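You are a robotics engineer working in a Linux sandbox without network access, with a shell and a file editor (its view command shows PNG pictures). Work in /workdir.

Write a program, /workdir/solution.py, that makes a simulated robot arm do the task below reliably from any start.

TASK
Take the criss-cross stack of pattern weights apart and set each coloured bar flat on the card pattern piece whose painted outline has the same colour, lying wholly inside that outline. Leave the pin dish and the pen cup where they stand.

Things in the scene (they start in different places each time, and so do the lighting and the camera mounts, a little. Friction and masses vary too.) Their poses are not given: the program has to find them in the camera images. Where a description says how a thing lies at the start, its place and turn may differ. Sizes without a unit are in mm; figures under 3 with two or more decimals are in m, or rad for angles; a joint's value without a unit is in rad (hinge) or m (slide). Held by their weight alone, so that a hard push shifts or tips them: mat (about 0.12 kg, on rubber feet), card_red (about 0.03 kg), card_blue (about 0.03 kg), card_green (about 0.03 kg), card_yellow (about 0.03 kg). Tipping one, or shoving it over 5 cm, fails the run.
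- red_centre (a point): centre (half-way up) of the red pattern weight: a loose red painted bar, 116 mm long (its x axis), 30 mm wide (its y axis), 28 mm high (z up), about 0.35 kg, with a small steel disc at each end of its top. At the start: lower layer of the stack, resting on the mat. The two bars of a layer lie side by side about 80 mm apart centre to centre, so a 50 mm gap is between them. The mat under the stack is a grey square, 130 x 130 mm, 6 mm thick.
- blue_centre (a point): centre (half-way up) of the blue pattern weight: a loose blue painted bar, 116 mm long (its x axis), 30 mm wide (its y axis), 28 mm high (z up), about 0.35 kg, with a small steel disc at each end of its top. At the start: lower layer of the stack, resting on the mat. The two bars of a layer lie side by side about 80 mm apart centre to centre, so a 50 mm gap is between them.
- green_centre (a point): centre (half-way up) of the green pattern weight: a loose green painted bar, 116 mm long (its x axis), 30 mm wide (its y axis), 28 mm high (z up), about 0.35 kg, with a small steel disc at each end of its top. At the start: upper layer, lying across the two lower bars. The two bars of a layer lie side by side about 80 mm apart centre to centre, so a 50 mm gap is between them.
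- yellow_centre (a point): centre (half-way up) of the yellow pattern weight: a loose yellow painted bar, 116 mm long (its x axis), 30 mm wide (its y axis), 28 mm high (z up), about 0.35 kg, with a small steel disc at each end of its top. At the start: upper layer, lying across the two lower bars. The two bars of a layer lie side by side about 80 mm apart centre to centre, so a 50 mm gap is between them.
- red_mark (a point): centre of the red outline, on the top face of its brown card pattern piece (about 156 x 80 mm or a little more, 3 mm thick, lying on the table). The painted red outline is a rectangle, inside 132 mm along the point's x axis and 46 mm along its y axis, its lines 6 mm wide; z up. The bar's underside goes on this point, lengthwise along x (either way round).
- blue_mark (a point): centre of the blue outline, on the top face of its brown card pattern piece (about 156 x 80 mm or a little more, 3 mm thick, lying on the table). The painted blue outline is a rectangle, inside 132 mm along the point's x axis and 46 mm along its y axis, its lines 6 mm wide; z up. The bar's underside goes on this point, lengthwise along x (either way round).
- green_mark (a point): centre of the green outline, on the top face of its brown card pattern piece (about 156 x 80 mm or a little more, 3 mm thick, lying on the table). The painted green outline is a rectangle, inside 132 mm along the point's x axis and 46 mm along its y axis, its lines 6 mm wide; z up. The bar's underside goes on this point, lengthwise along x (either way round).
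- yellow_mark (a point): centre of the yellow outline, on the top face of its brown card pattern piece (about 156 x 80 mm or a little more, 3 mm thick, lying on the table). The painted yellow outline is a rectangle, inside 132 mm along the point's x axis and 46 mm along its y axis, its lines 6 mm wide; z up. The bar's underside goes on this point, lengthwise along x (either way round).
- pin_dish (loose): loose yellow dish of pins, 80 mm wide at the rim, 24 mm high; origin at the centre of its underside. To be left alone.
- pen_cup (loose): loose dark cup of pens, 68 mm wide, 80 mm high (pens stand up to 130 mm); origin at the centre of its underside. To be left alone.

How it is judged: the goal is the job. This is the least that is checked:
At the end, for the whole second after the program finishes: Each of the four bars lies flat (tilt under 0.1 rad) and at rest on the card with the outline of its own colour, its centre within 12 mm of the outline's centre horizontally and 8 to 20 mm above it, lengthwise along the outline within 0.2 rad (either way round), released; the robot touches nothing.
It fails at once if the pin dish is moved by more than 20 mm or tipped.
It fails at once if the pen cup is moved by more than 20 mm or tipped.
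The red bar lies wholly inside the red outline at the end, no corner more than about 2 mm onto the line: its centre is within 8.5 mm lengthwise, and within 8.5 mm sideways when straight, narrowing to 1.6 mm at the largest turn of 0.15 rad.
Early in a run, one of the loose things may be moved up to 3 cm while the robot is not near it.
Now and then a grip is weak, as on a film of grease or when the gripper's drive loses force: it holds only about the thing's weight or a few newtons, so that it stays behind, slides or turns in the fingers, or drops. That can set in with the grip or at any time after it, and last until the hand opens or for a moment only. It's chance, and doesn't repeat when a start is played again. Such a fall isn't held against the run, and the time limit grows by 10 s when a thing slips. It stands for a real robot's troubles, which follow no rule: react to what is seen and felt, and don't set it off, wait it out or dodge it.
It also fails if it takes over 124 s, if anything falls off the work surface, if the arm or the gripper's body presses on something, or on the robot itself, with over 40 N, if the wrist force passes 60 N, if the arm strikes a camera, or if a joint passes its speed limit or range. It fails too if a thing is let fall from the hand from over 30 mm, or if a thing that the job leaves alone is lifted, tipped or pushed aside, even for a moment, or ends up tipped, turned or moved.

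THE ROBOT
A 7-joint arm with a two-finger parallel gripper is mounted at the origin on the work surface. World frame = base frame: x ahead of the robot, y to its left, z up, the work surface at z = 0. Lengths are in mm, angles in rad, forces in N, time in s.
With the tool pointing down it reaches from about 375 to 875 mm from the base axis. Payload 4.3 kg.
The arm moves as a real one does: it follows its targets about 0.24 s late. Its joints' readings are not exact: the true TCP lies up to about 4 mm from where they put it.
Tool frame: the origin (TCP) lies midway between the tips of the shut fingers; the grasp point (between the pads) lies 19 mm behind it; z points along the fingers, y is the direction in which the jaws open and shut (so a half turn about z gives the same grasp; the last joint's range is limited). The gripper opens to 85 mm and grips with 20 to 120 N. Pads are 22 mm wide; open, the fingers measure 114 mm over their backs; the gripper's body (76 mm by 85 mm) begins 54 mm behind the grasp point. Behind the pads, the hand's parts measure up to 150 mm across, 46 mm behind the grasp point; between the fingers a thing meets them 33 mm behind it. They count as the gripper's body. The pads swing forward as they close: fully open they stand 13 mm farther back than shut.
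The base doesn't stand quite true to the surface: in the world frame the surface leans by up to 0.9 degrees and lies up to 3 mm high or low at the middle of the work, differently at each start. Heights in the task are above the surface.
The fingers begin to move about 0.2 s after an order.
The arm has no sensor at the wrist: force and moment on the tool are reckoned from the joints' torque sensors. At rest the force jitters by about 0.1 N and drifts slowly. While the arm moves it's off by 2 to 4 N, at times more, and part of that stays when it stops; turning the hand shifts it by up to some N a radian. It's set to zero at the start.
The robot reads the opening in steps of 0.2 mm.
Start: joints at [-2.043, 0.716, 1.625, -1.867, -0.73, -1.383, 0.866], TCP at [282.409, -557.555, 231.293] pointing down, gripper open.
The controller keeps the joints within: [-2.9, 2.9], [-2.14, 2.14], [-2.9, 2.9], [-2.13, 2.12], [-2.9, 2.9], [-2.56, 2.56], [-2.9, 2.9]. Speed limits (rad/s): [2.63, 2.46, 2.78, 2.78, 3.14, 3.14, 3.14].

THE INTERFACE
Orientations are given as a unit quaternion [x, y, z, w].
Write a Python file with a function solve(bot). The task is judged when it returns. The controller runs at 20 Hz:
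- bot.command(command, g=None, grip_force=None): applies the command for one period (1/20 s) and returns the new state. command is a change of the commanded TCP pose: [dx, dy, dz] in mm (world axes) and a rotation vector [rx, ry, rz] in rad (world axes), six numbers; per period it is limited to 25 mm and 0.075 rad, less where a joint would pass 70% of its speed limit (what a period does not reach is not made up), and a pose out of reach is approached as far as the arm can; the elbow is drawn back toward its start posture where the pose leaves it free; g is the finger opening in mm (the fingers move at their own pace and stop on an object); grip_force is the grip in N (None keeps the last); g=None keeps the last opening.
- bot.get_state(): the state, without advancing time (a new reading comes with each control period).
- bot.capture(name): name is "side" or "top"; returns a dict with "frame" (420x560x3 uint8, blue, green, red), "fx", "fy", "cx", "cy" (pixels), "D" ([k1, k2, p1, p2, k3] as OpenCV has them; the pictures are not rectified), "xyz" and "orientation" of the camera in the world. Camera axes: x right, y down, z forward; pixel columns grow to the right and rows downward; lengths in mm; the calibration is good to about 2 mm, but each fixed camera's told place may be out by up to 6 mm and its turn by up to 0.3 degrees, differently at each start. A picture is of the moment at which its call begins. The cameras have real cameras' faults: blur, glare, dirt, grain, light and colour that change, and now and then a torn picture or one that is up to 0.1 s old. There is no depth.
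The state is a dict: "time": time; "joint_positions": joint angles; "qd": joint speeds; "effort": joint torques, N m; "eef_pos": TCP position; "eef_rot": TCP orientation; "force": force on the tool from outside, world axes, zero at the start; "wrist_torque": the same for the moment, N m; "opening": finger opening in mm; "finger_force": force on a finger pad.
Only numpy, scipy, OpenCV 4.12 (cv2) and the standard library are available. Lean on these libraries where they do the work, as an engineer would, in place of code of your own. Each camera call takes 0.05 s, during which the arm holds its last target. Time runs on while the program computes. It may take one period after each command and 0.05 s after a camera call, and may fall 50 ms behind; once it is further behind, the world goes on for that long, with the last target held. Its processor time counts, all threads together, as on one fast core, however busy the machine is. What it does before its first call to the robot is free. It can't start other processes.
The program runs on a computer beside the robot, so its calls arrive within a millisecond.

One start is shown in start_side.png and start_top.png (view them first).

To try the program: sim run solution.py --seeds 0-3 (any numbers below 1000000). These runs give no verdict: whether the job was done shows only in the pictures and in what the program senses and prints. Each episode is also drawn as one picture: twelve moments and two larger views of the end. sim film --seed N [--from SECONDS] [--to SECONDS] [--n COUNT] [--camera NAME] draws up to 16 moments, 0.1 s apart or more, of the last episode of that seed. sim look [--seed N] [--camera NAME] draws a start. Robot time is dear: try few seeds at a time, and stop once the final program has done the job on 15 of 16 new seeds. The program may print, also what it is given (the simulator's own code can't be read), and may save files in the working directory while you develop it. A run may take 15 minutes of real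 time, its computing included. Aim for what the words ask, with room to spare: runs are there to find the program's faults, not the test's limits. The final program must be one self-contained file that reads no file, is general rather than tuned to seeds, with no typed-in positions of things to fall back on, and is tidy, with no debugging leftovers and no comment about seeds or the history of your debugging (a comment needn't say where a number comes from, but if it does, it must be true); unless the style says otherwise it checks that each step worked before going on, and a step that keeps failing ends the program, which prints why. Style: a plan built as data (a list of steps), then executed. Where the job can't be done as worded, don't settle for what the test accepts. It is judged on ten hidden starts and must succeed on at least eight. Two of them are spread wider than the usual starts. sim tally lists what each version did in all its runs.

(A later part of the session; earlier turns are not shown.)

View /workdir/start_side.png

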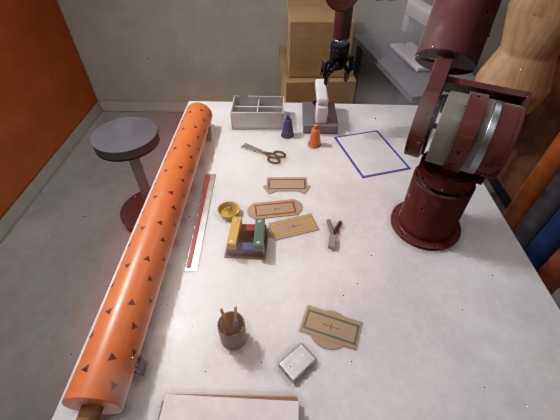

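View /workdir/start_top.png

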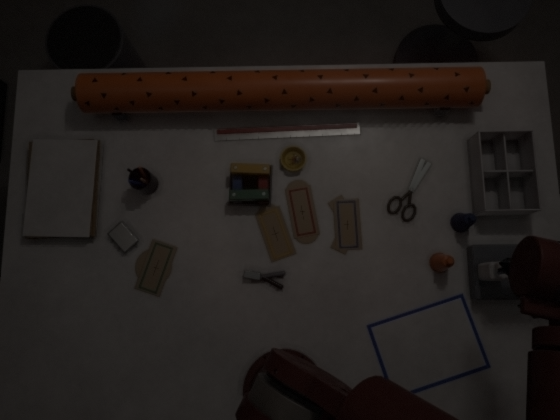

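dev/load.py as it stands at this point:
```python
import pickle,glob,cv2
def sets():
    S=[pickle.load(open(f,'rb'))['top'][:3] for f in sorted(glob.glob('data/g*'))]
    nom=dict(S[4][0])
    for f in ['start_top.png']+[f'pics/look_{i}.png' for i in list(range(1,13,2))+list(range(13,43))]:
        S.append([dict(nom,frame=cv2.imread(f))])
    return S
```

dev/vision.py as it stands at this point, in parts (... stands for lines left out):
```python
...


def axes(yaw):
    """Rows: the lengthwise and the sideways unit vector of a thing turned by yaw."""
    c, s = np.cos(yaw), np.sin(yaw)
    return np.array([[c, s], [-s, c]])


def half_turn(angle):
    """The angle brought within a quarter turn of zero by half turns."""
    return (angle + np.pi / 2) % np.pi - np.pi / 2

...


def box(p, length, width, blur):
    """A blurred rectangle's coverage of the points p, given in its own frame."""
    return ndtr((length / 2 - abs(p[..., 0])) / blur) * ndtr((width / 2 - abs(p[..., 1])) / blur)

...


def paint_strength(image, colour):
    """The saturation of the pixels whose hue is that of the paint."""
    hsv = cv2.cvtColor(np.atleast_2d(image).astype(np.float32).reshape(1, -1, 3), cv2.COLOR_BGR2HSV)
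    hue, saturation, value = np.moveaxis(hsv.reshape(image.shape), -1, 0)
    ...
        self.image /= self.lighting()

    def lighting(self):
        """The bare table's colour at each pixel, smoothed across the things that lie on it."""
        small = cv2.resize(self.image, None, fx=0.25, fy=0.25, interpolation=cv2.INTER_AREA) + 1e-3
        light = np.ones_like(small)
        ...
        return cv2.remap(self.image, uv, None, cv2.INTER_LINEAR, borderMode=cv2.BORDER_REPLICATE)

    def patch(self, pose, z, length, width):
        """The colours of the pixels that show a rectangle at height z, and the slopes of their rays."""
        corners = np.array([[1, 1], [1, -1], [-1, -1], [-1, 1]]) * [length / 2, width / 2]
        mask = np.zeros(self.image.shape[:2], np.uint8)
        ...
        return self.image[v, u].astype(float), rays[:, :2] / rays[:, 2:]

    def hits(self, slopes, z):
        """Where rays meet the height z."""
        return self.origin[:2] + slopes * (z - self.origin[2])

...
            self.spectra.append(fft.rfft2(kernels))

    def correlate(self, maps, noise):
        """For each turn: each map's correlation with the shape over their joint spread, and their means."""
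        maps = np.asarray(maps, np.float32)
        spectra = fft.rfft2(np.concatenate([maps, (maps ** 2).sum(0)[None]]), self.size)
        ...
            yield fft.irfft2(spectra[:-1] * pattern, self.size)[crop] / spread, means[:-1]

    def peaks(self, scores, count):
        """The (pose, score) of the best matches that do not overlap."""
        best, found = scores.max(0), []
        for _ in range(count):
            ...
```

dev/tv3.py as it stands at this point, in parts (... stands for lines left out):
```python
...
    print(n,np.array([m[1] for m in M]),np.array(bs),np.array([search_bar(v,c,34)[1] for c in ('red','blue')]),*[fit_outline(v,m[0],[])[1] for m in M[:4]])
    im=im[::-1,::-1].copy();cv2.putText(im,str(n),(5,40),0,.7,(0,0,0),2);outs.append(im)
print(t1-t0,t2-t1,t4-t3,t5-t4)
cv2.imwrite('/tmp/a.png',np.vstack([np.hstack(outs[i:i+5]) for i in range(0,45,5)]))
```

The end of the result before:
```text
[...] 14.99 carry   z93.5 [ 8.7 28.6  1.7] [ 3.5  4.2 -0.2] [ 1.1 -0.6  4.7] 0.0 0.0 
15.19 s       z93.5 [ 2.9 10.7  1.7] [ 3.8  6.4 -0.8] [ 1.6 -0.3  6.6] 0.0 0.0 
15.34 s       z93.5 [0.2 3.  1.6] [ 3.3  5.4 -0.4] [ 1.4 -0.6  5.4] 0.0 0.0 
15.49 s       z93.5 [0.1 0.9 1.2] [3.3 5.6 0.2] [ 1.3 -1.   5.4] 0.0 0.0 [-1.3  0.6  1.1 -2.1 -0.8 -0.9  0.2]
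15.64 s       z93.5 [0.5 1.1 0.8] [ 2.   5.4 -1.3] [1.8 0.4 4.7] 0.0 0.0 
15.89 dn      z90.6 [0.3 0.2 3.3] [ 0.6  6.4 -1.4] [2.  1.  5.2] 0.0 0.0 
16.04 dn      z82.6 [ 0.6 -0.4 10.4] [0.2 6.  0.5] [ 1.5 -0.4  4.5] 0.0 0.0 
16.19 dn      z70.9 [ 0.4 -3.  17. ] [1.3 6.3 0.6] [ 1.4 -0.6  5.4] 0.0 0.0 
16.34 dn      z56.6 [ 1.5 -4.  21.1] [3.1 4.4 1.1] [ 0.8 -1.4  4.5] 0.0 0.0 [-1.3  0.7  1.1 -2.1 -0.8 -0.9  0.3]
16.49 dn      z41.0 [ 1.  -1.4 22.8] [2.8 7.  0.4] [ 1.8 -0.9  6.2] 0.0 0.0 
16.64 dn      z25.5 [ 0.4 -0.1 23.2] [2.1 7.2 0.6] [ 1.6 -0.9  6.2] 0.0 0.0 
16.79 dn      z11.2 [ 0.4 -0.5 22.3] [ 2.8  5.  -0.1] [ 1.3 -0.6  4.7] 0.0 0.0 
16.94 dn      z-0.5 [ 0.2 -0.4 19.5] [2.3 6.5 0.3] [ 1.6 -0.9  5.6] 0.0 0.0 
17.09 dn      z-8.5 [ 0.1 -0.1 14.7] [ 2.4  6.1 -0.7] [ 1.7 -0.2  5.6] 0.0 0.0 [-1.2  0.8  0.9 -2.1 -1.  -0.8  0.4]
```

```bash
cd /workdir; cat > solution.py <<'E'
"""Unstack four pattern weights and lay each inside the painted outline of its own colour.

The top camera finds the bars and outlines while the arm is parked. The table's height is found by
touch, and the offset between camera and arm is learnt from every bar that is set down. The job is a
list of steps (make_plan); each step checks its result, and after a failed one the scene is looked at
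again and a new list is made. Lengths are in mm, angles in rad; a pose is (x, y, yaw).
"""
from collections import Counter
from dataclasses import dataclass
from itertools import product

import cv2
import numpy as np
from scipy import fft
from scipy.optimize import least_squares, linear_sum_assignment
from scipy.spatial.transform import Rotation
from scipy.special import ndtr

cv2.setNumThreads(1)

# The things.
BAR_L, BAR_W, BAR_H = 116.0, 30.0, 28.0
DISC_X, DISC_R = 44.0, 6.0                  # the steel discs on a bar's top
LINE_L, LINE_W, LINE_T = 138.0, 52.0, 6.0   # an outline along the middle of its line, and the line's width
CARD_H, MAT_H, MAT_W = 3.0, 6.0, 130.0
LAYER_PITCH = 80.0
DISH_R, CUP_R, PENS_H = 42.0, 55.0, 130.0   # the cup's radius allows for leaning pens
LOW_CLUTTER_H = 25.0
UPPER, LOWER = ("green", "yellow"), ("blue", "red")
COLOURS = UPPER + LOWER

# The pictures.
HUE = {"green": (145, 60), "yellow": (50, 28), "blue": (225, 45), "red": (355, 28)}   # degrees: middle, reach
LINE_TINT = {"green": (-0.52, -0.47, -0.72), "yellow": (-0.65, 0.4, 0.65),            # line minus card, BGR
             "blue": (-0.13, -0.62, -0.77), "red": (-0.68, -0.7, -0.21)}
GREY_BLUR, COLOUR_BLUR = 2.0, 4.2
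CELL = 3.0
GRID = np.stack(np.meshgrid(np.arange(240, 880, CELL), np.arange(-620, 620, CELL), indexing="ij"), -1)

# The arm.
PERIOD = 0.05
TRAVEL_SPEED, CARRY_SPEED, LIFT_SPEED, TOUCH_SPEED = 400.0, 250.0, 110.0, 4.5
TURN_SPEED = 1.2
TRAVEL_Z = PENS_H + 45
REACH = (385.0, 800.0)
WRIST_RANGE = (-1.6, 3.1)                   # hand's yaw less its bearing from the base, within joint 7's range
TOUCH_FORCE, PRESS_FORCE = 4.0, 10.0
GRIP, LIGHT_GRIP = 40.0, 20.0
GRIP_DEPTH = 20.0                           # fingertips below the bar's top
FINGER_W, FINGER_T = 22.0, 15.0
RELEASE_OPENING = 46.0

# The job.
WANTED_MARGIN = 3.0                         # between a bar's corners and the line; 8 when dead centre
TIME_LIMIT, TIME_PER_BAR = 124.0, 19.0
MAX_FAILURES = 4


class StepFailed(Exception):
    """A step did not have its intended result."""


# ---------------------------------------------------------------- geometry

def axes(yaw):
    """Rows: the lengthwise and the sideways unit vector of a thing turned by yaw."""
    c, s = np.cos(yaw), np.sin(yaw)
    return np.array([[c, s], [-s, c]])


def half_turn(angle):
    """The angle brought within a quarter turn of zero by half turns."""
    return (angle + np.pi / 2) % np.pi - np.pi / 2


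def bearing(point):
    return np.arctan2(point[1], point[0])


def local(points, pose):
    """Table points in the frame of a pose."""
    return (points - pose[:2]) @ axes(pose[2]).T


def spread(pose, length, width, rows=2, columns=2):
    """A lattice of points over a rectangle; by default its corners."""
    lattice = product(np.linspace(-length / 2, length / 2, rows), np.linspace(-width / 2, width / 2, columns))
    return np.array(list(lattice)) @ axes(pose[2]) + pose[:2]


def distance_to_box(points, pose, length, width):
    return np.linalg.norm(np.maximum(abs(local(points, pose)) - [length / 2, width / 2], 0), axis=-1)


def apart(a, b):
    """How far the ends of a bar move between two poses."""
    return np.linalg.norm(a[:2] - b[:2]) + abs(half_turn(a[2] - b[2])) * BAR_L / 2


def box(p, length, width, blur):
    """A blurred rectangle's coverage of the points p, given in its own frame."""
    return ndtr((length / 2 - abs(p[..., 0])) / blur) * ndtr((width / 2 - abs(p[..., 1])) / blur)


def ring(p, blur):
    return box(p, LINE_L + LINE_T, LINE_W + LINE_T, blur) - box(p, LINE_L - LINE_T, LINE_W - LINE_T, blur)


def disc(p, radius, blur):
    return ndtr((radius - np.linalg.norm(p, axis=-1)) / blur)


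def sample(grid_map, points):
    """A bird's-eye map's values at table points."""
    cells = np.clip(np.rint((points - GRID[0, 0]) / CELL).astype(int), 0, np.array(GRID.shape[:2]) - 1)
    return grid_map[cells[..., 0], cells[..., 1]]


# ---------------------------------------------------------------- vision

@dataclass
class Bar:
    pose: np.ndarray
    top: float              # height of its top face above the table
    level: bool = True      # known to lie flat at that height; if not, top is an upper bound
    upright: bool = True    # its discs face up


class View:
    """A camera's picture, scaled so that the bare table is white, with its geometry."""

    def __init__(self, shots):
        shot = shots[0]
        self.origin = np.array(shot["xyz"], float)
        self.rot = Rotation.from_quat(shot["orientation"]).as_matrix()
        self.K = np.array([[shot["fx"], 0, shot["cx"]], [0, shot["fy"], shot["cy"]], [0, 0, 1]])
        self.D = np.array(shot["D"], float)
        self.image = np.median([s["frame"] / s["frame"].mean() for s in shots], 0).astype(np.float32)
        self.image /= np.median(self.plan(0.0)[::3, ::3], (0, 1))
        self.image /= self.lighting()

    def lighting(self):
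        """The bare table's colour at each pixel, smoothed across the things that lie on it."""
        small = cv2.resize(self.image, None, fx=0.25, fy=0.25, interpolation=cv2.INTER_AREA) + 1e-3
        light = np.ones_like(small)
        for reach, tint, dim in ((10, 0.18, 0.5), (7, 0.1, 0.7), (5, 0.07, 0.8)):
            ratio = np.log(small / light)
            bare = ((np.ptp(ratio, axis=-1) < tint) & (ratio[..., 1] > np.log(dim))).astype(np.float32)
            weight = cv2.GaussianBlur(bare, (0, 0), reach)[..., None]
            light = (cv2.GaussianBlur(small * bare[..., None], (0, 0), reach) + 0.01 * light) / (weight + 0.01)
        return cv2.resize(light, self.image.shape[1::-1])

    def pixels(self, xy, z):
        p = (np.concatenate([xy, np.full(xy.shape[:-1] + (1,), z)], -1) - self.origin) @ self.rot
        x, y = p[..., 0] / p[..., 2], p[..., 1] / p[..., 2]
        k1, k2, p1, p2, k3 = self.D
        r = x * x + y * y
        f = 1 + r * (k1 + r * (k2 + r * k3))
        u = x * f + 2 * p1 * x * y + p2 * (r + 2 * x * x)
        v = y * f + 2 * p2 * x * y + p1 * (r + 2 * y * y)
        return np.stack([u, v], -1) * np.diag(self.K)[:2] + self.K[:2, 2]

    def plan(self, z):
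        """The picture resampled on GRID, true for things at height z."""
        uv = self.pixels(GRID, z).astype(np.float32)
        return cv2.remap(self.image, uv, None, cv2.INTER_LINEAR, borderMode=cv2.BORDER_REPLICATE)

    def patch(self, pose, z, length, width):
        """The colours of the pixels that show a rectangle at height z, and the slopes of their rays."""
        mask = np.zeros(self.image.shape[:2], np.uint8)
        corners = self.pixels(spread(pose, length, width)[[0, 1, 3, 2]], z)
        cv2.fillConvexPoly(mask, corners.round().astype(np.int32), 1)
        v, u = np.nonzero(mask)
        flat = cv2.undistortPoints(np.stack([u, v], -1)[:, None].astype(float), self.K, self.D)[:, 0]
        rays = np.column_stack([flat, np.ones(len(flat))]) @ self.rot.T
        return self.image[v, u].astype(float), rays[:, :2] / rays[:, 2:]

    def hits(self, slopes, z):
        """Where rays meet the height z."""
        return self.origin[:2] + slopes * (z - self.origin[2])

    def cover(self, slopes, pose, top, blur):
        """How far each ray meets any face of a bar."""
        return np.max([box(local(self.hits(slopes, top - drop), pose), BAR_L, BAR_W, blur)
                       for drop in np.linspace(0, BAR_H, 3)], 0)


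class Matcher:
    """Normalised correlation of a shape, at every place and turn, with bird's-eye maps."""

    HALF_KERNEL = 30

    def __init__(self, shape, support, turns, extent):
        self.extent = extent
        self.size = [fft.next_fast_len(n + self.HALF_KERNEL, real=True) for n in GRID.shape[:2]]
        self.yaws = half_turn(np.arange(turns) * np.pi / turns)
        points = np.stack(np.meshgrid(*[fft.fftfreq(n) * n * CELL for n in self.size], indexing="ij"), -1)
        near = (abs(points) <= self.HALF_KERNEL * CELL).all(-1)
        self.spectra = []
        for yaw in self.yaws:
            p = points[near] @ axes(yaw).T
            weight = support(p) / support(p).sum()
            pattern = shape(p) - weight @ shape(p)
            kernels = np.zeros((2, *self.size), np.float32)
            kernels[:, near] = weight, weight * pattern / np.sqrt(weight @ pattern ** 2)
            self.spectra.append(fft.rfft2(kernels))

    def correlate(self, maps, noise):
        """For each turn: each map's correlation with the shape over their joint spread, and their means."""
        maps = np.asarray(maps, np.float32)
        spectra = fft.rfft2(np.concatenate([maps, (maps ** 2).sum(0)[None]]), self.size)
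        crop = np.s_[:, :GRID.shape[0], :GRID.shape[1]]
        for weight, pattern in self.spectra:
            means = fft.irfft2(spectra * weight, self.size)[crop]
            deviation = np.sqrt(abs(means[-1] - (means[:-1] ** 2).sum(0)) + noise ** 2)
            yield fft.irfft2(spectra[:-1] * pattern, self.size)[crop] / deviation, means[:-1]

    def peaks(self, scores, count):
        """The (pose, score) of the best matches that do not overlap."""
        scores = np.asarray(scores)
        best, found = scores.max(0), []
        for _ in range(count):
            i, j = np.unravel_index(best.argmax(), best.shape)
            pose = np.array([*GRID[i, j], self.yaws[scores[:, i, j].argmax()]])
            found.append((pose, best[i, j]))
            best[(abs(local(GRID, pose)) < self.extent).all(-1)] = -1
        return found


OUTLINE_MATCHER = Matcher(lambda p: ring(p, 2.5), lambda p: box(p, LINE_L + 12, LINE_W + 18, 1.0), 45, (130, 68))
BAR_MATCHER = Matcher(lambda p: box(p, BAR_L, BAR_W + 2, 4.0), lambda p: box(p, BAR_L + 50, BAR_W + 36, 1.0),
                      24, (110, 30))
POT_MATCHER = Matcher(lambda p: disc(p, 36, 6.0), lambda p: disc(p, 58, 1.0), 1, (60, 60))


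def paint_strength(image, colour):
    """The saturation of the pixels whose hue is that of the paint."""
    hsv = cv2.cvtColor(image.astype(np.float32).reshape(1, -1, 3), cv2.COLOR_BGR2HSV)
    hue, saturation, value = np.moveaxis(hsv.reshape(image.shape), -1, 0)
    middle, reach = HUE[colour]
    off = ((hue - middle + 180) % 360 - 180) / reach
    return saturation * value / (value + 0.1) * np.maximum(0, 1 - off ** 2)


def sectors(p, length, width, count):
    """Smooth weights that split a rectangle's surroundings, so that each part can have its own colour."""
    angle = np.arctan2(p[:, 1] / width, p[:, 0] / length)[:, None] / (2 * np.pi) * count
    return np.maximum(0, 1 - abs((angle - np.arange(count) + count / 2) % count - count / 2))


def fit_layers(layers, colours, guess):
    """The pose at which the layers, each in its best colour, explain the pixels best, and those colours.

    The camera blurs colour more than brightness, so each of the two is fitted with its own blur.
    """
    grey = colours @ [[0.114], [0.587], [0.299]]
    scale = np.array([1, 1, 2 / BAR_L])

    def explain(step):
        for values, blur, weight in ((grey, GREY_BLUR, 1.0), (colours - grey, COLOUR_BLUR, 0.6)):
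            basis = layers(guess + step * scale, blur)
            fitted = np.linalg.solve(basis.T @ basis + 1e-2 * np.eye(basis.shape[1]), basis.T @ values)
            yield fitted, weight * (basis @ fitted - values).ravel()

    step = least_squares(lambda s: np.concatenate([rest for _, rest in explain(s)]), np.zeros(3),
                         loss="soft_l1", f_scale=0.08, ftol=1e-3, max_nfev=12).x
    return guess + step * scale, sum(fitted for fitted, _ in explain(step))


def search_outlines(view, bars, count):
    """The best (pose, score) candidates for outlines of any colour, with the bars painted out."""
    plan = view.plan(CARD_H)
    slopes = (GRID - view.origin[:2]) / (CARD_H - view.origin[2])
    for bar in bars:
        near = np.linalg.norm(GRID - bar.pose[:2], axis=-1) < 90
        cover, pixels = view.cover(slopes[near], bar.pose, bar.top, 4.0), plan[near]
        pixels[cover > 0.15] = np.median(pixels[(cover < 0.15) & (cover > 1e-5)], 0)
        plan[near] = pixels
    blue, green, red = np.log(plan + 0.06).transpose(2, 0, 1)
    scores = [np.linalg.norm(match, axis=0) * np.clip(0.5 + means[1] / 0.08, 0, 1)   # cards are brownish
              for match, means in OUTLINE_MATCHER.correlate([green, red - blue], 0.015)]
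    return OUTLINE_MATCHER.peaks(scores, count)


def fit_outline(view, guess, bars):
    """An outline's exact pose, and its line's colour less the card's as a unit vector."""
    colours, slopes = view.patch(guess, CARD_H, LINE_L + 16, LINE_W + 20)
    free = np.ones(len(slopes), bool)
    for bar in bars:
        free &= view.cover(slopes, bar.pose, bar.top, 2.5) < 0.1
    points = view.hits(slopes[free], CARD_H)
    ground = sectors(local(points, guess), LINE_L, LINE_W, 6)
    pose, fitted = fit_layers(lambda q, blur: np.column_stack([ring(local(points, q), blur), ground]),
                              colours[free], guess)
    tint = fitted[0] / (np.median(colours[free], 0) + 0.02)
    return pose, tint / np.linalg.norm(tint)


def search_bar(view, colour, top):
    """The rough pose of the patch of paint that is most like the bar, or None."""
    strength = paint_strength(view.plan(top), colour)
    candidates = BAR_MATCHER.peaks([match[0] for match, _ in BAR_MATCHER.correlate([strength], 0.03)], 4)

    def likeness(pose, score):
        """Adds how well the paint fills the bar's whole length and stops at both its ends."""
        along = sample(strength, spread(pose, BAR_L + 44, 14, 17, 3)).reshape(17, 3).mean(1)
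        inside = [along[3:7].mean(), along[7:10].mean(), along[10:14].mean()]
        return score + 0.4 * (min(inside) - max(along[0], along[-1])) / (max(inside) + 0.02)

    pose, score = max(candidates, key=lambda candidate: likeness(*candidate))
    return pose if likeness(pose, score) > 0.7 else None


def fit_bar(view, colour, guess, top):
    """A bar's exact pose, and whether the steel discs of its top face show."""
    colours, slopes = view.patch(guess, top - 6, BAR_L + 26, BAR_W + 24)
    points = view.hits(slopes, top)
    ground = sectors(local(points, guess), BAR_L, BAR_W, 12)

    def layers(pose, blur):
        p = local(points, pose)
        face, whole = box(p, BAR_L, BAR_W, blur), view.cover(slopes, pose, top, blur)
        end = ndtr((abs(p[:, 0]) - BAR_L / 2 - np.maximum(abs(p[:, 1]) - BAR_W / 2, 0) + 2) / 2)
        discs = [disc(p - [x, 0], DISC_R, blur) for x in (-DISC_X, DISC_X)]
        return np.column_stack([face - sum(discs), *discs, (whole - face) * end, (whole - face) * (1 - end),
                                ground * (1 - whole)[:, None]])

    pose, fitted = fit_layers(layers, colours, guess)
    face, *discs = paint_strength(np.maximum(fitted[:3], 0), colour)
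    return pose, np.mean(discs) < 0.8 * face


class Scene:
    """Where the things are, as the top camera sees them."""

    def __init__(self):
        self.view = self.mat = self.clutter = None
        self.bars, self.outlines = {}, {}
        self.pots = []          # round things to keep away from: (centre, radius, height)

    def update(self, view):
        self.view = view
        if self.mat is None:
            self.find_outlines()
            self.find_stack()
        else:
            for colour in COLOURS:
                if not self.buried(colour):
                    self.track_bar(colour)
            self.track_outlines()
        self.find_pots()

    def find_outlines(self):
        candidates = search_outlines(self.view, [], 7)
        fits = [fit_outline(self.view, pose, []) for pose, _ in candidates]
        merit = np.array([[score * max(tint @ LINE_TINT[colour], 0) ** 4
                           for (_, score), (_, tint) in zip(candidates, fits)] for colour in COLOURS])
        for row, column in zip(*linear_sum_assignment(merit, maximize=True)):
            if merit[row, column] < 0.3:
                raise StepFailed(f"the {COLOURS[row]} outline is not to be seen")
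            self.outlines[COLOURS[row]] = fits[column][0]

    def track_outlines(self):
        """Follows a card that has been shifted; otherwise its first, unhidden measurement stands."""
        bars = list(self.bars.values())
        for guess, score in search_outlines(self.view, bars, 5):
            colour = min(COLOURS, key=lambda c: apart(guess, self.outlines[c]))
            if score > 0.55 and 3 < apart(guess, self.outlines[colour]) < 65:
                pose, tint = fit_outline(self.view, guess, bars)
                if apart(pose, self.outlines[colour]) > 3 and tint @ LINE_TINT[colour] > 0.85:
                    self.outlines[colour] = pose

    def find_stack(self):
        for colour in UPPER:
            self.bars[colour] = self.measure_bar(colour, MAT_H + 2 * BAR_H)
        a, b = (self.bars[colour].pose for colour in UPPER)
        mat = np.array([*(a[:2] + b[:2]) / 2, a[2] + half_turn(b[2] - a[2]) / 2])
        if np.linalg.norm(a[:2] - b[:2]) > 1.6 * LAYER_PITCH:
            raise StepFailed("the upper bars are not seen side by side")
        places = [mat[:2] + side * LAYER_PITCH / 2 * axes(mat[2])[0] for side in (-1, 1)]
        plan = self.view.plan(MAT_H + BAR_H)
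        places.sort(key=lambda p: sample(plan[..., 2] - plan[..., 0], spread([*p, 0], 12, 12, 3, 3)).mean())
        for colour, place in zip(("blue", "red"), places):
            self.bars[colour] = Bar(np.array([*place, half_turn(mat[2] + np.pi / 2)]), MAT_H + BAR_H)
        self.mat = mat
        dark = self.view.plan(LOW_CLUTTER_H / 2).max(-1) < 0.55
        dark &= distance_to_box(GRID, mat, MAT_W, MAT_W) > 25
        dark = cv2.morphologyEx(dark.astype(np.uint8), cv2.MORPH_OPEN, np.ones((2, 2), np.uint8))
        self.clutter = cv2.distanceTransform(1 - dark, cv2.DIST_L2, 3) * CELL       # distance to small things

    def measure_bar(self, colour, top):
        guess = search_bar(self.view, colour, top)
        if guess is None:
            raise StepFailed(f"the {colour} bar is not to be seen")
        pose, upright = fit_bar(self.view, colour, guess, top)
        return Bar(pose, top, upright=upright)

    def track_bar(self, colour):
        """Measures a bar anew. If it is not where it was left, its height is bounded from what lies there."""
        old = self.bars[colour]
        bar = self.measure_bar(colour, old.top)
        if not old.level or apart(bar.pose, old.pose) > 22:
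            bar.top, bar.level = self.ground_under(colour, bar.pose) + BAR_H, False
            bar.pose, bar.upright = fit_bar(self.view, colour, bar.pose, bar.top)
        self.bars[colour] = bar

    def ground_under(self, colour, pose):
        """The height of the highest thing that a bar at this pose could be resting on."""
        points = spread(pose, BAR_L, BAR_W - 8, 13, 2)
        heights = [MAT_H if distance_to_box(points, self.mat, MAT_W, MAT_W).min() < 5 else CARD_H]
        heights += [bar.top for bar in self.others(colour)
                    if distance_to_box(points, bar.pose, BAR_L, BAR_W).min() == 0]
        if sample(self.clutter, points).min() < 8 or any(
                np.linalg.norm(points - centre, axis=1).min() < DISH_R for centre, _, _ in self.pots):
            heights.append(LOW_CLUTTER_H)
        return max(heights)

    def others(self, colour):
        return [bar for other, bar in self.bars.items() if other != colour]

    def buried(self, colour):
        """Whether a higher bar lies across this one."""
        bar = self.bars[colour]
        points = spread(bar.pose, BAR_L, BAR_W - 8, 13, 2)
        return any(other.top > bar.top + 10 and distance_to_box(points, other.pose, BAR_L, BAR_W).min() == 0
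                   for other in self.others(colour))

    def find_pots(self):
        """Finds the dish and the cup; any other round thing is taken to be as tall as the cup."""
        plan = self.view.plan(35.0)
        shade = 1 - np.minimum(plan.min(-1), 1)
        for pose, length, width in [(self.mat, MAT_W + 10, MAT_W + 10),
                                    *[(bar.pose, BAR_L + 10, BAR_W + 14) for bar in self.bars.values()],
                                    *[(pose, LINE_L + 24, LINE_W + 30) for pose in self.outlines.values()]]:
            shade[(abs(local(GRID, pose)) < [length / 2, width / 2]).all(-1)] = 0
        yellow = paint_strength(plan, "yellow")
        self.pots = []
        for pose, score in POT_MATCHER.peaks([m[0] for m, _ in POT_MATCHER.correlate([shade], 0.08)], 8):
            points = spread(pose, 44, 44, 7, 7)
            if score > 0.55:
                is_dish = np.median(sample(yellow, points)) > 0.12 and np.median(sample(plan[..., 2], points)) > 0.6
                self.pots.append((pose[:2], *((DISH_R, LOW_CLUTTER_H) if is_dish else (CUP_R, PENS_H))))

    def margin(self, colour):
        """The least room between a bar's corners and the inside of its line; negative when over it."""
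        corners = local(spread(self.bars[colour].pose, BAR_L, BAR_W), self.outlines[colour])
        return (np.array([LINE_L - LINE_T, LINE_W - LINE_T]) / 2 - abs(corners)).min()


# ---------------------------------------------------------------- calibration

class LinearModel:
    """Coefficients with a Gaussian prior about zero, learnt from linear measurements."""

    def __init__(self, prior, noise):
        self.mean, self.cov, self.noise = np.zeros(len(prior)), np.diag(np.square(prior)), noise

    def predict(self, row):
        """The expected measurement and its standard deviation."""
        return row @ self.mean, np.sqrt(row @ self.cov @ row + self.noise ** 2)

    def learn(self, row, value):
        """Takes in a measurement unless it is too unlikely to be true."""
        expected, deviation = self.predict(row)
        if abs(value - expected) < 3.5 * deviation:
            gain = self.cov @ row / deviation ** 2
            self.mean = self.mean + gain * (value - expected)
            self.cov = self.cov - np.outer(gain, row @ self.cov)


def plane_terms(point):
    return np.array([1.0, *(point[:2] - GRID[GRID.shape[0] // 2, GRID.shape[1] // 2])])


def offset_terms(point, direction):
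    """The terms of the camera-to-arm offset at a point, along a direction."""
    return np.kron(direction, plane_terms(point))


# ---------------------------------------------------------------- motion

class Arm:
    """Moves the hand, pointing down, through (x, y, z, yaw) targets."""

    def __init__(self, bot):
        self.bot, self.state = bot, bot.get_state()
        self.target = self.home = self.measured()
        self.holding = False

    def measured(self):
        position = np.asarray(self.state["eef_pos"], float)
        pointer = Rotation.from_quat(self.state["eef_rot"]).apply([1, 0, 0])
        middle = bearing(position) + np.mean(WRIST_RANGE)
        return np.array([*position, middle + (bearing(pointer) - middle + np.pi) % (2 * np.pi) - np.pi])

    def step(self, target, **fingers):
        change = target - self.target
        self.target = np.array(target, float)
        self.state = self.bot.command([*change[:3], 0.0, 0.0, change[3]], **fingers)
        if self.holding and self.state["opening"] < BAR_H - 6:
            self.holding = False
            raise StepFailed("the bar has slipped out of the fingers")

    def fingers(self, opening=None, force=None):
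        self.step(self.target, g=opening, grip_force=force)

    def wait(self, done, timeout):
        for _ in range(round(timeout / PERIOD)):
            if done():
                return True
            self.step(self.target)
        return done()

    def open_to(self, opening):
        self.holding = False
        self.fingers(opening)
        if not self.wait(lambda: abs(self.state["opening"] - opening) < 2, 1.5):
            raise StepFailed("the fingers do not reach their opening")

    def follow(self, waypoints, speed, ease=0.4, guard=None):
        """Streams a smoothed path. Returns False if it stopped because the upward force rose by guard."""
        points = np.vstack([self.target, *waypoints])
        legs = np.diff(points, axis=0)
        durations = np.maximum(np.linalg.norm(legs[:, :3], axis=1) / speed, abs(legs[:, 3]) / TURN_SPEED)
        times = np.concatenate([[0], np.cumsum(durations + 1e-6)])
        window = np.hanning(round(ease / PERIOD) + 2)[1:-1]
        ticks = np.arange(2 - len(window), np.ceil(times[-1] / PERIOD) + len(window)) * PERIOD
        path = [np.convolve(np.interp(ticks, times, column), window / window.sum(), "valid") for column in points.T]
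        rest = self.state["force"][2]
        for target in np.transpose(path):
            self.step(target)
            if guard and self.state["force"][2] - rest > guard:
                self.back_off(4.0)
                return False
        return True

    def at_height(self, z):
        return np.array([*self.target[:2], z, self.target[3]])

    def back_off(self, gap):
        self.step(self.at_height(self.state["eef_pos"][2] + gap))

    def settle(self):
        """Waits for the arm to reach its target, making up any part of a move the controller has cut off."""
        def arrived():
            error = self.measured() - self.target
            return np.linalg.norm(error[:3]) < 2.5 and abs(error[3]) < 0.015

        for _ in range(3):
            if self.wait(arrived, 1.0):
                return
            goal, self.target = self.target, self.measured()
            self.follow([goal], LIFT_SPEED)
        raise StepFailed("the arm does not reach its target")

    def touch(self, floor, force=TOUCH_FORCE):
        """Creeps down; returns the height at which something resists, or None if nothing does above floor."""
        forces = [self.state["force"][2]]
        while self.state["eef_pos"][2] > floor and self.target[2] > floor - 3:
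            self.step(self.target - [0, 0, TOUCH_SPEED * PERIOD, 0])
            if self.state["force"][2] - np.median(forces[:20]) > force:
                height = self.state["eef_pos"][2]
                self.back_off(1.0)
                return height
            forces.append(self.state["force"][2])
        return None

    def travel(self, goal):
        """Rises, swings about the base above everything on the table, and comes down on the goal."""
        ends = [np.array([bearing(p), np.hypot(*p[:2]), p[3]]) for p in (self.target, goal)]
        arc = []
        for angle, radius, yaw in np.linspace(*ends, 12):
            xy = radius * axes(angle)[0]
            z = np.interp(np.linalg.norm(xy - self.home[:2]), [150, 300], [self.home[2], TRAVEL_Z])
            arc.append([*xy, z, yaw])
        self.follow([*arc, goal], TRAVEL_SPEED, ease=0.5)


def hand_yaws(pose):
    """The yaws within the wrist's range at which the hand lines up with a pose."""
    yaws = pose[2] + np.pi * np.arange(-2, 3)
    return [yaw for yaw in yaws if WRIST_RANGE[0] < yaw - bearing(pose) < WRIST_RANGE[1]]


def tip_setback(opening):
    """How far the fingertips stand back from the TCP; the pads swing on links about 57 mm long."""
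    return 57 - np.sqrt(57 ** 2 - (opening / 2 - 6) ** 2)


def choose_grip(scene, colour, opening):
    """The shift along the bar and the opening at which the fingers have room on both sides of it."""
    bar = scene.bars[colour]
    neighbours = [other for other in scene.others(colour) if other.top > bar.top - GRIP_DEPTH - 4 or not bar.level]

    def room(shift, width):
        centre = bar.pose + [*(shift * axes(bar.pose[2])[0]), 0]
        points = spread(centre, FINGER_W, width + 2 * FINGER_T, 3, 9)
        return min([np.inf, *[distance_to_box(points, other.pose, BAR_L, BAR_W).min() for other in neighbours],
                    *[np.linalg.norm(points - pot, axis=1).min() - DISH_R for pot, _, _ in scene.pots]])

    options = list(product((0, 12, -12, 24, -24, 36, -36), (opening, min(opening, 48), 41)))
    best = max(options, key=lambda option: min(room(*option), 5))
    if room(*best) <= 0:
        raise StepFailed("there is no room for the fingers beside the bar")
    return best


def choose_route(scene, colour, start, goal):
    """Poses from start to goal that keep the bar off what it could strike or fall on, and a safe underside height."""
    across = axes(bearing(goal[:2] - start[:2]))[1]
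    share = np.linspace(0, 1, 25)
    swerves = np.array([np.interp(share, [0, 0.25, 0.75, 1], [0, a, b, 0])
                        for a, b in product(np.arange(-200, 201, 25), repeat=2)])
    straight = start + share[:, None] * (goal - start)
    centres = straight[:, :2] + swerves[..., None] * across
    along = np.column_stack([np.cos(straight[:, 2]), np.sin(straight[:, 2])])
    spine = centres[:, :, None] + along[:, None] * np.linspace(-BAR_L / 2, BAR_L / 2, 5)[:, None]

    def nearness(distance, within):
        return np.clip(1 - (distance.min(-1) - BAR_W / 2) / within, 0, 2) ** 2

    radius = np.linalg.norm(centres, axis=-1)
    risk = np.maximum(REACH[0] - radius, 0) + np.maximum(radius - REACH[1], 0)
    risk += 3 * nearness(sample(scene.clutter, spine), 30)
    risk += 2 * nearness(distance_to_box(spine, scene.mat, MAT_W, MAT_W), 20)
    for other in scene.others(colour):
        risk += 5 * nearness(distance_to_box(spine, other.pose, BAR_L, BAR_W), 35)
    for centre, size, _ in scene.pots:
        risk += 25 * nearness(np.linalg.norm(spine - centre, axis=-1) - size, 50)
    lengths = np.linalg.norm(np.diff(centres, axis=1), axis=-1)
    best = (lengths * (1 + (risk[:, 1:] + risk[:, :-1]) / 2)).sum(1).argmin()

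    heights = [LOW_CLUTTER_H]
    heights += [other.top for other in scene.others(colour)
                if distance_to_box(spine[best], other.pose, BAR_L, BAR_W).min() < 70]
    for centre, size, height in scene.pots:
        distance = np.linalg.norm(centres[best] - centre, axis=-1)
        if distance.min() < min(size + BAR_L / 2 + 10, distance[0] - 5, distance[-1] - 5):
            heights.append(height)
    return np.column_stack([centres[best], straight[:, 2]]), max(heights) + 24


# ---------------------------------------------------------------- the steps

class Job:
    """The steps of the work, and what they have found out so far."""

    def __init__(self, bot):
        self.bot, self.arm, self.scene = bot, Arm(bot), Scene()
        self.table = LinearModel([2.5, 0.007, 0.007], 0.9)          # its height, as the arm measures it
        self.offset = LinearModel([5.0, 0.006, 0.006] * 2, 1.2)     # arm's coordinates less the camera's
        self.felt = False       # whether the table's height has been measured by touch
        self.pick = self.place = None       # the hand's pose at either end of the present move
        self.taken_from = None              # the bar's pose before it
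        self.opening = self.top = self.hang = self.route = self.underside = None

    def to_arm(self, pose):
        return pose + [*(self.offset.predict(offset_terms(pose, axis))[0] for axis in np.eye(2)), 0]

    def table_at(self, point):
        """The table's expected height, and how far off that may be."""
        height, deviation = self.table.predict(plane_terms(point))
        return height, 3 * deviation

    def look(self, _=None):
        """Parks the arm and measures the scene."""
        if np.linalg.norm(self.arm.target[:3] - self.arm.home[:3]) > 1:
            self.arm.travel(self.arm.home)
        self.arm.settle()
        self.scene.update(View([self.bot.capture("top") for _ in range(3)]))
        self.arm.step(self.arm.target)

    def aim(self, colour):
        """Works out where the hand grips the bar and where it sets it down."""
        bar, outline = self.scene.bars[colour], self.scene.outlines[colour]
        along, across = axes(bar.pose[2])
        doubt = self.offset.predict(offset_terms(bar.pose, across))[1]
        shift, self.opening = choose_grip(self.scene, colour, BAR_W + 2 * np.clip(3 * doubt + 3, 10, 17))
        source, goal = self.to_arm(bar.pose), self.to_arm(outline)
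        first, second = min(product(hand_yaws(source), hand_yaws(goal)),
                            key=lambda yaws: 2 * abs(yaws[1] - yaws[0]) + abs(yaws[0] - bearing(source)))
        shift *= np.sign(along @ axes(first)[0])
        self.pick = np.array([*(source[:2] + shift * axes(first)[0]), first])
        self.place = np.array([*(goal[:2] + shift * axes(second)[0]), second])
        self.taken_from = bar.pose

    def approach(self, colour):
        """Brings the hand just above the bar: shut if its height is to be felt, else open."""
        bar = self.scene.bars[colour]
        self.aim(colour)
        table, doubt = self.table_at(self.pick)
        self.top = table + bar.top
        self.arm.fingers(self.opening if self.felt and bar.level else 0.0, GRIP)
        self.arm.travel(np.array([*self.pick[:2], self.top + doubt + 14, self.pick[2]]))
        self.arm.settle()

    def feel_top(self, colour):
        """Finds the height of the bar's top with the shut fingertips."""
        bar, arm = self.scene.bars[colour], self.arm
        table, doubt = self.table_at(self.pick)
        arm.follow([arm.at_height(self.top + doubt + (1 if bar.level else 4))], 50.0, ease=0.25)
        arm.settle()
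        top = arm.touch(table + (bar.top if bar.level else BAR_H) - doubt - 4)
        if top is None:
            bar.level = False
            raise StepFailed("no bar is felt where one was seen")
        arm.follow([arm.at_height(top + 6)], 50.0, ease=0.15)
        self.top = top
        if bar.level:
            self.table.learn(plane_terms(self.pick), top - bar.top)
            self.felt = True
        else:
            bar.top = top - table
            bar.pose, _ = fit_bar(self.scene.view, colour, bar.pose, bar.top)
            self.aim(colour)
            arm.follow([[*self.pick[:2], top + 6, arm.target[3]]], 50.0, ease=0.15)
        arm.open_to(self.opening)

    def grasp(self, colour):
        """Lowers the open fingers past the bar's top, creeping where they could land on it, and shuts them."""
        arm = self.arm
        edge = self.top - tip_setback(self.opening)
        doubt = self.table_at(self.pick)[1]
        arm.follow([arm.at_height(edge + doubt)], 70.0, ease=0.25)
        arm.settle()
        if (arm.touch(edge - 2.5) is not None
                or not arm.follow([arm.at_height(self.top - GRIP_DEPTH)], 45.0, ease=0.2, guard=8.0)):
            self.scene.bars[colour].level = False
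            raise StepFailed("a finger has landed on something")
        arm.settle()
        arm.fingers(0.0, GRIP)
        arm.wait(lambda: arm.state["finger_force"] > LIGHT_GRIP / 2 and arm.state["opening"] < BAR_W + 2, 1.2)
        arm.fingers()
        if not BAR_H - 3 < arm.state["opening"] < BAR_W + 4:
            raise StepFailed(f"the fingers have stopped at {arm.state['opening']:.0f} mm, not at the bar's width")
        arm.holding = True
        self.pick = arm.measured()[[0, 1, 3]]
        self.hang = arm.state["eef_pos"][2] - (self.top - BAR_H)

    def lift(self, colour):
        self.route, underside = choose_route(self.scene, colour, self.pick, self.place)
        self.underside = max(underside, self.scene.bars[colour].top - BAR_H + 10)
        self.arm.follow([self.arm.at_height(self.carry_height(self.pick))], LIFT_SPEED, ease=0.3)
        self.arm.wait(lambda: self.arm.state["eef_pos"][2] > self.arm.target[2] - 8, 0.5)

    def carry_height(self, point):
        return self.table_at(point)[0] + self.underside + self.hang

    def carry(self, colour):
        self.scene.bars[colour].level = False
        self.arm.follow([[*p[:2], self.carry_height(p), p[2]] for p in self.route], CARRY_SPEED, ease=0.5)
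        self.arm.fingers(force=LIGHT_GRIP)
        self.arm.settle()

    def set_down(self, colour):
        """Lowers the bar until the card carries it. A bar that meets it early has turned, and is pressed flat."""
        arm = self.arm
        table, doubt = self.table_at(self.place)
        expected = table + CARD_H + self.hang
        clear = arm.follow([arm.at_height(expected + doubt + 1)], 60.0, ease=0.3, guard=8.0)
        arm.settle()
        height = arm.touch(expected - doubt - 4, TOUCH_FORCE if clear else PRESS_FORCE)
        if height is None:
            raise StepFailed("the card is not felt under the bar")
        if clear:
            self.table.learn(plane_terms(self.place), height - CARD_H - self.hang)
        self.place = arm.measured()[[0, 1, 3]]

    def release(self, colour):
        self.arm.open_to(RELEASE_OPENING)
        self.scene.bars[colour] = Bar(self.scene.outlines[colour], CARD_H + BAR_H)
        self.arm.follow([self.arm.at_height(self.arm.target[2] + GRIP_DEPTH + 5)], LIFT_SPEED, ease=0.2)

    def inspect(self, colour):
        """Learns the camera's offset from where the bar is seen to lie, and checks it against the outline."""
        bar = self.scene.bars[colour]
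        if bar.level and abs(half_turn(bar.pose[2] - self.place[2])) < 0.06:
            along, across = axes(self.place[2])
            along_before = axes(self.pick[2])[0]
            # The jaws centre the bar sideways; lengthwise it keeps its place in them.
            self.offset.learn(offset_terms(bar.pose, across), across @ (self.place - bar.pose)[:2])
            self.offset.learn(offset_terms(bar.pose, along) - offset_terms(self.taken_from, along_before),
                              along @ (self.place - bar.pose)[:2] - along_before @ (self.pick - self.taken_from)[:2])
        print(f"{self.arm.state['time']:5.1f} s  {colour} bar laid, {self.scene.margin(colour):.1f} mm inside its line")
        if not self.is_done(colour):
            raise StepFailed("the bar does not lie well inside its outline")

    def is_done(self, colour):
        """Whether a bar may stay. One that is inside but near the line is laid again if there is time for it."""
        to_move = sum(self.scene.margin(other) < 0 for other in COLOURS)
        spare = TIME_LIMIT - self.arm.state["time"] > (to_move + 1) * TIME_PER_BAR
        return self.scene.margin(colour) > (WANTED_MARGIN if spare else 0)

    def let_go(self):
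        """After a failed step: frees the hand, first lowering any bar in it until that is carried."""
        arm = self.arm
        if arm.holding:
            arm.holding = False
            arm.fingers(force=LIGHT_GRIP)
            arm.touch(self.table_at(arm.target)[0] - 10)
        if arm.state["opening"] > BAR_H - 6:
            arm.open_to(max(RELEASE_OPENING, arm.state["opening"]))


def make_plan(job):
    """The steps that remain, as (step, colour), from what is known of the scene."""
    if job.scene.mat is None:
        return [(Job.look, None)]
    colours = [colour for colour in COLOURS if not job.is_done(colour)]
    colours.sort(key=job.scene.buried)
    plan = []
    for colour in colours:
        feel = [Job.feel_top] if not job.scene.bars[colour].level or not (job.felt or plan) else []
        steps = [Job.approach, *feel, Job.grasp, Job.lift, Job.carry, Job.set_down, Job.release, Job.look, Job.inspect]
        plan += [(step, colour) for step in steps]
    return plan


def solve(bot):
    job, failures = Job(bot), Counter()
    plan = make_plan(job)
    while plan:
        step, colour = plan.pop(0)
        try:
            step(job, colour)
        except StepFailed as reason:
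            print(f"{job.arm.state['time']:5.1f} s  {step.__name__} ({colour or 'scene'}) failed: {reason}")
            failures[step, colour] += 1
            if failures[step, colour] >= MAX_FAILURES:
                print(f"Giving up: {step.__name__} has failed {MAX_FAILURES} times.")
                return
            if step is not Job.inspect:
                job.let_go()
                plan = [(Job.look, None)]
                continue
        if step is Job.inspect or not plan:
            plan = make_plan(job)
    print("Done:", ", ".join(f"{colour} {job.scene.margin(colour):.1f} mm inside" for colour in COLOURS))
E
cat > dev/tv4.py <<'E'
import sys,time
sys.path[:0]=['dev','.']
from solution import *
from load import sets
np.set_printoptions(precision=2,suppress=True,linewidth=200)
outs=[]
px=lambda p:((np.array(p)[...,:2]-GRID[0,0])/CELL)[...,::-1].round().astype(np.int32)
C={'red':(0,0,255),'green':(0,160,0),'blue':(255,0,0),'yellow':(0,220,255)}
for n,s in enumerate(sets()):
    sc=Scene();t=time.process_time();v=View(s)
    im=(v.plan(3)*200).clip(0,255).astype('uint8')
    try: sc.update(v)
    except StepFailed as e: print(n,e);outs.append(im);continue
    t=time.process_time()-t
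    for c in COLOURS:
        cv2.circle(im,px(sc.outlines[c]).tolist(),4,C[c],-1)
        b=sc.bars[c].pose;o=sc.outlines[c].copy();o[2]=b[2]+half_turn(o[2]-b[2])
        t1=time.process_time();r,h=choose_route(sc,c,b,o);t1=time.process_time()-t1;cv2.polylines(im,[px(r)],False,C[c],3 if h>100 else 1)
        g=choose_grip(sc,c,64 if c in UPPER else 50)
        if g[0] or g[1]<50 or not sc.bars[c].upright: print(n,c,g,sc.bars[c])
        sc.bars[c]=Bar(o,31)
    for p,r,h in sc.pots: cv2.circle(im,px(p).tolist(),int(r/3),(255,0,255) if h>50 else (0,0,0))
    im=im[::-1,::-1].copy();cv2.putText(im,str(n),(5,40),0,.7,(0,0,0),2);outs.append(im)
print(t,t1)
cv2.imwrite('/tmp/a.png',np.vstack([np.hstack(outs[i:i+5]) for i in range(0,45,5)]))
E
OMP_NUM_THREADS=1 python3 dev/tv4.py
```

View /tmp/a.png

```text
36 green (-12, 41) Bar(pose=array([386.74, 258.9 ,  -1.56]), top=62.0, level=True, upright=np.True_)
2.578807415 0.06036448999998356
```

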